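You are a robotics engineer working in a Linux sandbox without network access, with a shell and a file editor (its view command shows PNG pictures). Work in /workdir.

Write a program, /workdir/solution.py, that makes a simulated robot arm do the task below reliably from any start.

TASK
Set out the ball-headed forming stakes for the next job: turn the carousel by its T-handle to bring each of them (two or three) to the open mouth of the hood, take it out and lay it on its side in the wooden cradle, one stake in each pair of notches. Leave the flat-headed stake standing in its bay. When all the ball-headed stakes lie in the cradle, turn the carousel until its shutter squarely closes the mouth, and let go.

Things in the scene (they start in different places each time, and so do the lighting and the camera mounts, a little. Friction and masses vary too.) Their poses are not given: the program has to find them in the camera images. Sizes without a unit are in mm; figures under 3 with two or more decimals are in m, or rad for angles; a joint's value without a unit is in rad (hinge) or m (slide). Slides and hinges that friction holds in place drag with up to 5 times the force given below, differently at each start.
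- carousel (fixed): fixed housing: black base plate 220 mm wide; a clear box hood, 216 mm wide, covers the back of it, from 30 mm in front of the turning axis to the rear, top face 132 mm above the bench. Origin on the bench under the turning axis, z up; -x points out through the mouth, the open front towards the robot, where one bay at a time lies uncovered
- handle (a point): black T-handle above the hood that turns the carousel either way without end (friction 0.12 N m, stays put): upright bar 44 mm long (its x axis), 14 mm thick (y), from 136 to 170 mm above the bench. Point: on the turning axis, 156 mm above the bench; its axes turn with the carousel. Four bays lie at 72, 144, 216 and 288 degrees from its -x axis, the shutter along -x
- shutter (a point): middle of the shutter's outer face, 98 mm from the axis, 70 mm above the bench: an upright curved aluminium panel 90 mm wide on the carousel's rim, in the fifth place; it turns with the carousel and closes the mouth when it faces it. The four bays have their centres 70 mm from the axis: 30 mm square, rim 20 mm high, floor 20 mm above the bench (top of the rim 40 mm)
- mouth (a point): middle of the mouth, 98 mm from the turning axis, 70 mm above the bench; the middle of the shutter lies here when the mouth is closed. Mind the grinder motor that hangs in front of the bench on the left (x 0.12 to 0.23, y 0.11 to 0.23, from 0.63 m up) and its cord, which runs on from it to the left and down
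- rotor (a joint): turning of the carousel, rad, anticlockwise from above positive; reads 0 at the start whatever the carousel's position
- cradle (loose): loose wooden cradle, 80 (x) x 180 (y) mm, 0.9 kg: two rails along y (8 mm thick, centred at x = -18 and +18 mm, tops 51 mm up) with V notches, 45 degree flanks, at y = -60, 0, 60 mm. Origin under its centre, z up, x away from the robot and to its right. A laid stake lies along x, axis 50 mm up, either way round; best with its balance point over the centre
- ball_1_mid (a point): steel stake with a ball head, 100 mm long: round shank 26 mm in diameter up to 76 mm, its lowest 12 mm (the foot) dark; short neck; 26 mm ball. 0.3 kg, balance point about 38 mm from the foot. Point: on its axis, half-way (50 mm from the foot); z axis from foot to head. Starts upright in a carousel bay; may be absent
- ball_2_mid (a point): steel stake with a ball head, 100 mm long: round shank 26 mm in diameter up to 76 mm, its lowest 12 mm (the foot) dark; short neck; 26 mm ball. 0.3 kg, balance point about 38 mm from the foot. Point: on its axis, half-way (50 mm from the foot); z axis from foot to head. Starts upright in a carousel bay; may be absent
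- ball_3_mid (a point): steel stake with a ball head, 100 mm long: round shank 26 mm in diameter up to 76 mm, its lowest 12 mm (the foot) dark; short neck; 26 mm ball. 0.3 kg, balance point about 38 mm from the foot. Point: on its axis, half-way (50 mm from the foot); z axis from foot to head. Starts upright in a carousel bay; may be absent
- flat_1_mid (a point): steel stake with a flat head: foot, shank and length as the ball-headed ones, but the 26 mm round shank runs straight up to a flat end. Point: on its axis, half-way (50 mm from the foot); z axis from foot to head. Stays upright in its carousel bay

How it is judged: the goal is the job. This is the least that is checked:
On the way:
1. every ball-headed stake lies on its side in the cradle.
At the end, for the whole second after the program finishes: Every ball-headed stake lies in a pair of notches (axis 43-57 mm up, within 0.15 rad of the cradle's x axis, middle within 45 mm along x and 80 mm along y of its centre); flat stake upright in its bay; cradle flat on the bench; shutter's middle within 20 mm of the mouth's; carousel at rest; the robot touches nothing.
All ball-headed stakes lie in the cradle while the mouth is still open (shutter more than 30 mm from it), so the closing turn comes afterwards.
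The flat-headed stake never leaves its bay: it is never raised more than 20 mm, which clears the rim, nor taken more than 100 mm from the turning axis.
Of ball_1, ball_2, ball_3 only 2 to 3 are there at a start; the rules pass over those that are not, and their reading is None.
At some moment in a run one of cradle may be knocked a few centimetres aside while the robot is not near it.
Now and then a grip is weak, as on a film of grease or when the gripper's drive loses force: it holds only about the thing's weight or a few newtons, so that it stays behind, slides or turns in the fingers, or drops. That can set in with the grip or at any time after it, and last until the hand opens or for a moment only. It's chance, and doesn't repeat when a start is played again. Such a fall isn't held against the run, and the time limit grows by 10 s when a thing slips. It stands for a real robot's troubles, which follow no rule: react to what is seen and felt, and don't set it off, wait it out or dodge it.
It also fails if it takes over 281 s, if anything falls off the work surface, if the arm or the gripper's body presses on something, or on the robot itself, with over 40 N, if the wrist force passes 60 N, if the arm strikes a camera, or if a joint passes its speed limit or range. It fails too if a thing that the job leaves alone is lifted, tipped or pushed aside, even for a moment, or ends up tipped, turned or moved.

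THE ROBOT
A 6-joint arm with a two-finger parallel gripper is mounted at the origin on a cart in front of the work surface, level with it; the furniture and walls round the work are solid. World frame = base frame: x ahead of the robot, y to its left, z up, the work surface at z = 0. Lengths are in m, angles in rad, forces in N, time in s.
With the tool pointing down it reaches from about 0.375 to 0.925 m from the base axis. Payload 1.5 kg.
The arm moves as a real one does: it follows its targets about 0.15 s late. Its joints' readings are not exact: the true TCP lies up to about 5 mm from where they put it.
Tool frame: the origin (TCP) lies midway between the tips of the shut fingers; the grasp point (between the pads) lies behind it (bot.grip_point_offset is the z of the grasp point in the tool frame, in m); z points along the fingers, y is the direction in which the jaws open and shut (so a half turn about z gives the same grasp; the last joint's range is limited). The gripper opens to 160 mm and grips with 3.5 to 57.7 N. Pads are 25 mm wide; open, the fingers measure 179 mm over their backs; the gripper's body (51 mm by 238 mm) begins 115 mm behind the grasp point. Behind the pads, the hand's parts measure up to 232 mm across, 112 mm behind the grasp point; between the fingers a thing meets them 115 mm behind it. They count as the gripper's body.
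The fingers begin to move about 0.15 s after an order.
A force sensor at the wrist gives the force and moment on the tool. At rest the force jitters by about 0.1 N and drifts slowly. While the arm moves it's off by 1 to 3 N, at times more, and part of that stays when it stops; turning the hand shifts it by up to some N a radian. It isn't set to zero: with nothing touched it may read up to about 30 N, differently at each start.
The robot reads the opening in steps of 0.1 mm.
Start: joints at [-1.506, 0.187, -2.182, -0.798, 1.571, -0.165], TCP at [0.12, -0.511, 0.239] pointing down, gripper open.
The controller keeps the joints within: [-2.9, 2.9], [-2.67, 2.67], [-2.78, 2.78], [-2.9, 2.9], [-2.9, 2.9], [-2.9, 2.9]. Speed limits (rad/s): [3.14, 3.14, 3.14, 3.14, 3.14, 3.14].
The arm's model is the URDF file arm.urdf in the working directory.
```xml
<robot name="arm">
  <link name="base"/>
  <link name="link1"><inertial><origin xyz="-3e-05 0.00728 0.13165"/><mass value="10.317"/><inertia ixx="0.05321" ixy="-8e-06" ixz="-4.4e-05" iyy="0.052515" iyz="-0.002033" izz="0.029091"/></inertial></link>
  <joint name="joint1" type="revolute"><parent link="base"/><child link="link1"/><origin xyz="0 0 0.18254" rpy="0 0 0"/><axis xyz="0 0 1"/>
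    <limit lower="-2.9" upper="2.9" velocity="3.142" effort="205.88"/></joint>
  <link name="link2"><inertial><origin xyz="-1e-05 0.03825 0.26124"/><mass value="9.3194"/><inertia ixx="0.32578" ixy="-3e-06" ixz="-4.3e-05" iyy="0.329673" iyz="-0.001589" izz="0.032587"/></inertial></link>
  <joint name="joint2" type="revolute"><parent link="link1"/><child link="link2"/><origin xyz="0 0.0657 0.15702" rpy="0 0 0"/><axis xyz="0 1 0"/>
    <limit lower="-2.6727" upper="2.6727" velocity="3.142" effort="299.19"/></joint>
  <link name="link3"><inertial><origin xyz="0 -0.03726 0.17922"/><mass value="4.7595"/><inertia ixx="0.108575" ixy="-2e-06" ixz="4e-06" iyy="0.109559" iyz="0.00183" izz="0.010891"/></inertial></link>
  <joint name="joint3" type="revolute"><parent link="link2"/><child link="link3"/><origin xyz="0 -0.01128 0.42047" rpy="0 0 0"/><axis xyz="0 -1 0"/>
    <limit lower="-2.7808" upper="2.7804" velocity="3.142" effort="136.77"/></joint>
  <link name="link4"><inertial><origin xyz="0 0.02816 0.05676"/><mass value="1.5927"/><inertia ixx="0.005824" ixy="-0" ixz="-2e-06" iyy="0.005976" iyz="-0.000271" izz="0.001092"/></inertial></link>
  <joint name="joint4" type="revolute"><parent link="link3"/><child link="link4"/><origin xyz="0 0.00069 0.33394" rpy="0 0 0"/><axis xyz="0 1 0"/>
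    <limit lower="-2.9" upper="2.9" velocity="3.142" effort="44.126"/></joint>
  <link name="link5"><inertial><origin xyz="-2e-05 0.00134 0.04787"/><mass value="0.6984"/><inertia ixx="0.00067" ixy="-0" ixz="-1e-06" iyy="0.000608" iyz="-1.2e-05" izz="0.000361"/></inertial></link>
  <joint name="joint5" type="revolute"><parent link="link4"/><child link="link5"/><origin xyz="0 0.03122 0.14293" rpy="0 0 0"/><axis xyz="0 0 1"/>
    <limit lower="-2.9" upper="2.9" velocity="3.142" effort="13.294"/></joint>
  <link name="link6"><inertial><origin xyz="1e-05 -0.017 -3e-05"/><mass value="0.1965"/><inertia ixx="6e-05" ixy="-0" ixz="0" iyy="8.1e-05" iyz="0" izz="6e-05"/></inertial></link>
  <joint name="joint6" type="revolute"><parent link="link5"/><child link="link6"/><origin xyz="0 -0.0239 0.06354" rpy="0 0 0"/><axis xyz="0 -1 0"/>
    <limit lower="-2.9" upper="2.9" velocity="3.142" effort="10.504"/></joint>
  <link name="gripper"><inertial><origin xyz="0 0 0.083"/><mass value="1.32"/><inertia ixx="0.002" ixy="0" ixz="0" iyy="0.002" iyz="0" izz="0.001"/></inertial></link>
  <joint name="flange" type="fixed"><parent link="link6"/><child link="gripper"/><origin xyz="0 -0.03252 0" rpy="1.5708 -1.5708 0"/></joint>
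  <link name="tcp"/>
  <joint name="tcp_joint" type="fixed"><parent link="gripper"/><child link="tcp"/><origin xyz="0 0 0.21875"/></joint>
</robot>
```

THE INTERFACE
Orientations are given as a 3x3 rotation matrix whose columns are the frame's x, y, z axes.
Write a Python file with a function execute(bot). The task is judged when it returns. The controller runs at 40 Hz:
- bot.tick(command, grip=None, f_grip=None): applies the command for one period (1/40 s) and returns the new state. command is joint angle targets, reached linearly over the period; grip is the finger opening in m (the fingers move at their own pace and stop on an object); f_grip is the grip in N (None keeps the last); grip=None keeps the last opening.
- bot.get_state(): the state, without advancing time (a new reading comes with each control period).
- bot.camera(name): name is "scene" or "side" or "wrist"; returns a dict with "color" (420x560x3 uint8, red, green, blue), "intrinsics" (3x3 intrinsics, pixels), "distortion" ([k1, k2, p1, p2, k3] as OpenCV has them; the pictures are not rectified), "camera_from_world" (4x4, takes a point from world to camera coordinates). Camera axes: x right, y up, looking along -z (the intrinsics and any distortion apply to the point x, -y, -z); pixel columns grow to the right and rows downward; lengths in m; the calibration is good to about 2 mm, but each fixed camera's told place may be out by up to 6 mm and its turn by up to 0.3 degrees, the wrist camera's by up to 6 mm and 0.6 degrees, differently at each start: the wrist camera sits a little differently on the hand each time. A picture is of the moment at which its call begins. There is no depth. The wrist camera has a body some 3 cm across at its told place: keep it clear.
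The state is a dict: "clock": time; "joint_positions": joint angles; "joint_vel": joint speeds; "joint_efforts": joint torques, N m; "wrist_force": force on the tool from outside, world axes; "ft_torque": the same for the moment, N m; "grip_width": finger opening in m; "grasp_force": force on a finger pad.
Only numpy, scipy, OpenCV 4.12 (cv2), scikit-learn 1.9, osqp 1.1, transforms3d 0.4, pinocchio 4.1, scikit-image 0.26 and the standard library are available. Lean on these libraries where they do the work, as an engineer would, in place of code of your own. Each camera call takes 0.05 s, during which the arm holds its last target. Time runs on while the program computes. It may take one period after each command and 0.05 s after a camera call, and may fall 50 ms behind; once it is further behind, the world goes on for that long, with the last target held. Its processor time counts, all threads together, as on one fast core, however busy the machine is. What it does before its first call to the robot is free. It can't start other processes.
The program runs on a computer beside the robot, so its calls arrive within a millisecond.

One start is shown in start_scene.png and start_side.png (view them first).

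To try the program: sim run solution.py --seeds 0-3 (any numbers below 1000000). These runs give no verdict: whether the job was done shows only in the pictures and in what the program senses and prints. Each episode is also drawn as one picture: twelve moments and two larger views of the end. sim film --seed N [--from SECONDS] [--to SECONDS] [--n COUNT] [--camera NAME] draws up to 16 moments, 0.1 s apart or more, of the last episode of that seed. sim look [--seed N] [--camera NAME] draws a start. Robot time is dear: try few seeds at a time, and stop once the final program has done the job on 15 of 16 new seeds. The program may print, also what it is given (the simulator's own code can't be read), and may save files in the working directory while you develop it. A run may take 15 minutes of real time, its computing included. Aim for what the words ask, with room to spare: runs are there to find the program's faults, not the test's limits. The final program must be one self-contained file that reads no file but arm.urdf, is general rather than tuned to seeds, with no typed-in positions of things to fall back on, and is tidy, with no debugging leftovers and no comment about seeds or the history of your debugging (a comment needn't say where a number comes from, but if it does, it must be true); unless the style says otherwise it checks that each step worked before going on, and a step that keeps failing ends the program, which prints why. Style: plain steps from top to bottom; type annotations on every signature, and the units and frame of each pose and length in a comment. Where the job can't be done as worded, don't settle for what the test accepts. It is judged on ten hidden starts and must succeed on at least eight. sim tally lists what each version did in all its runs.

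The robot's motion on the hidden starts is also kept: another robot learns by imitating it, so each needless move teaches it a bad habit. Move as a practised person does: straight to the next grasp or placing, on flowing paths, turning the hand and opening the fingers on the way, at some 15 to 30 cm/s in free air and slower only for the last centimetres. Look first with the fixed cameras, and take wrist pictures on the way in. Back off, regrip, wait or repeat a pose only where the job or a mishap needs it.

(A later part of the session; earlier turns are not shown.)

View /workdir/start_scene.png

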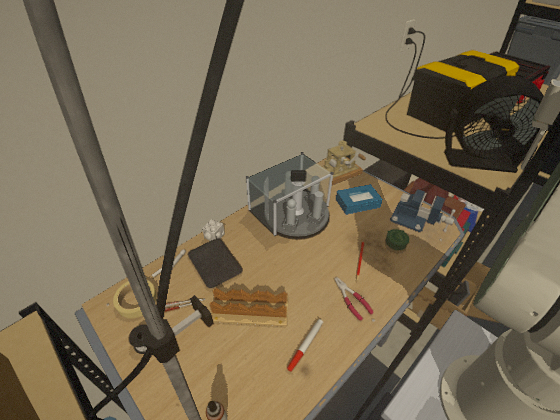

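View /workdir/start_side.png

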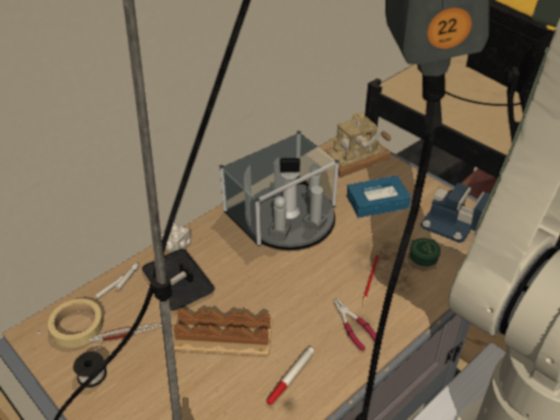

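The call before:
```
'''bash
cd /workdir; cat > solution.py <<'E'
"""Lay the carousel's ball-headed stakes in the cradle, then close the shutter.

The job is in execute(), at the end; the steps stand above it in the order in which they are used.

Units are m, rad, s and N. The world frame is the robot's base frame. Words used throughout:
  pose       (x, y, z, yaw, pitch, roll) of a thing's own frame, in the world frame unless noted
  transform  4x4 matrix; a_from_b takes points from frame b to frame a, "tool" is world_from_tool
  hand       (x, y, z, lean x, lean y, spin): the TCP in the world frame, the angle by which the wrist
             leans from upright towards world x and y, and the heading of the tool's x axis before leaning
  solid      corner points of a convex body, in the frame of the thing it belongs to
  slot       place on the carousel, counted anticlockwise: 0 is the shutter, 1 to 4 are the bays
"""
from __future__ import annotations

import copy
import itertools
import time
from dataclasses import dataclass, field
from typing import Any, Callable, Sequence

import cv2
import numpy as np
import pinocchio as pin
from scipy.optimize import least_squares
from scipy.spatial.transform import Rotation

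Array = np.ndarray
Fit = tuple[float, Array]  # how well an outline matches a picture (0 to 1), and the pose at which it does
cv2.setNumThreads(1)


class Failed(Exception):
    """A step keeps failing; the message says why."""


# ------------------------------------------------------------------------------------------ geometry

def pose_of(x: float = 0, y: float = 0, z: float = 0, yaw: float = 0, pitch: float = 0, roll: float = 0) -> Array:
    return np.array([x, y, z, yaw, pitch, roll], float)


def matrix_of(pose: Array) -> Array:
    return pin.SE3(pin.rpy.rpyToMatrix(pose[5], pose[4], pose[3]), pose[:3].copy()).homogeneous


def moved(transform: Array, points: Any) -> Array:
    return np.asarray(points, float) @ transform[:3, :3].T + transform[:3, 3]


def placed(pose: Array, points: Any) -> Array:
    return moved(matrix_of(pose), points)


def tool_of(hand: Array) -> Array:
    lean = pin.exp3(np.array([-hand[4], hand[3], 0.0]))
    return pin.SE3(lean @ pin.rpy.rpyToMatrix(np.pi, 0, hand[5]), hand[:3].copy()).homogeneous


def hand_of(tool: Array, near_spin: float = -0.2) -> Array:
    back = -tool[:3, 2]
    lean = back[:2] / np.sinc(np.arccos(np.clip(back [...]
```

```text
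(0.9950627064544882, 0.8911763509114583, 0.9710453296529835)
[ 0.0085  0.     -0.013   0.      2.3038  0.    ]
2.6 0.73 1.00 [ 0.6611 -0.0869 -0.0023 -0.0081] (np.float64(1.65), 0.41, np.float64(-0.006), [[0.06, 0.51], [0.27, 0.01], [0.38, -0.19], [0.08, -0.17]]) (np.float64(-0.4), 0.05) 0.033
3.4 0.75 1.00 [ 0.6607 -0.0887 -0.0015 -0.0063] (np.float64(1.66), 0.65, np.float64(0.0), [[0.05, 0.11], [0.31, -0.06], [0.22, -0.12], [0.37, -0.12]]) (np.float64(-0.48), 0.04) 0.035
9.3 0.90 1.00 [ 0.6618 -0.088  -0.0034 -0.0087] (np.float64(1.65), 0.76, np.float64(-0.006), [[-0.01, 0.22], [0.29, 0.08], [0.24, -0.1], [0.14, -0.24]]) (np.float64(-0.15), 0.17) 0.04
11.3 lift 0.7191136862712594
12.8 held 0.88 [-0.0013  0.     -0.0015  0.      0.      0.    ] 0.81 [ 0.4862  0.16   -0.0002 -0.8407] [(0.24, np.float64(-0.02)), (0.23, np.float64(-0.032)), (0.17, np.float64(-0.032))] 0.03
15.0 held 0.59 [ 0.0043  0.      0.0092  0.     -0.1     0.    ] 0.87 [ 0.4866  0.16   -0.0004 -0.8433] [(0.97, np.float64(0.008)), (0.08, np.float64(-0.028)), (0.13, np.float64(0.008))] 0.294
17.1 0.82 1.00 [ 0.6609 -0.089  -0.0018 -0.0053] (np.float64(0.66), 0.49, np.float64(-0.018), [[0.06, 0.08], [-0.08, -0.07], [-0.0, -0.0], [0.16, -0.01]]) (np.float64(-0.68), 0.0) 0.036
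21.3 0.84 1.00 [ 0.6614 -0.0881 -0.0029 -0.0074] (np.float64(1.45), 0.69, np.float64(-0.006), [[-0.14, 0.39], [-0.0, -0.04], [0.16, 0.11], [0.21, -0.09]]) (np.float64(-0.56), 0.08) 0.037
23.3 lift 0.7062117708692651
24.7 held 0.85 [-0.0013  0.     -0.0015  0.      0.      0.    ] 0.68 [ 0.4863  0.1591  0.0005 -0.8396] [(0.93, np.float64(0.008)), (0.24, np.float64(-0.026)), (0.23, np.float64(-0.032))] 0.029
26.9 held 0.59 [ 0.0037  0.      0.0141  0.     -0.2     0.    ] 0.66 [ 0.4867  0.1595 -0.     -0.8404] [(0.93, np.float64(0.008)), (0.96, np.float64(0.01)), (0.12, np.float64(-0.028))] 0.291
28.1 0.84 1.00 [ 0.661  -0.0883 -0.0015 -0.0052] (np.float64(0.85), 0.78, np.float64(0.018), [[-0.13, 0.15], [-0.09, -0.11], [-0.16, -0.13], [0.13, 0.07]]) (np.float64(-0.73), 0.16) 0.037
32.8 0.84 1.00 [ 0.6619 -0.0879 -0.0034 -0.0077] (np.float64(0.87), 0.5, np.float64(0.0), [[-0.02, 0.32], [-0.26, -0.23], [-0.0, 0.0], [0.28, 0.08]]) (np.float64(-0.45), 0.01) 0.036
34.8 lift 0.717160563356208
36.2 held 0.80 [-0.0013  0.     -0.0015  0.      0.      0.    ] 0.46 [ 0.4864  0.1582  0.0014 -0.8392] [(0.87, np.float64(0.002)), (0.86, np.float64(0.008)), (0.13, np.float64(-0.032))] 0.029
38.3 held 0.58 [ 0.005   0.      0.0109  0.     -0.3     0.    ] 0.5 [ 0.4869  0.1581  0.0011 -0.8394] [(0.84, np.float64(0.008)), (0.92, np.float64(0.008)), (0.9, np.float64(0.004))] 0.297
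40.9 0.85 1.00 [ 0.6611 -0.0898 -0.0015 -0.0061] (np.float64(-0.24), 0.07, np.float64(0.018), [[-0.03, -0.04], [-0.05, -0.04], [-0.17, -0.02], [-0.23, -0.23]]) (np.float64(-0.44), 0.0) 0.036
47.9 0.81 1.00 [ 0.6624 -0.0886 -0.0016 -0.0067] (np.float64(0.58), 0.84, np.float64(0.006), [[-0.07, 0.14], [-0.18, -0.22], [-0.22, -0.26], [-0.17, -0.0]]) (np.float64(-0.2), 0.09) 0.037
```

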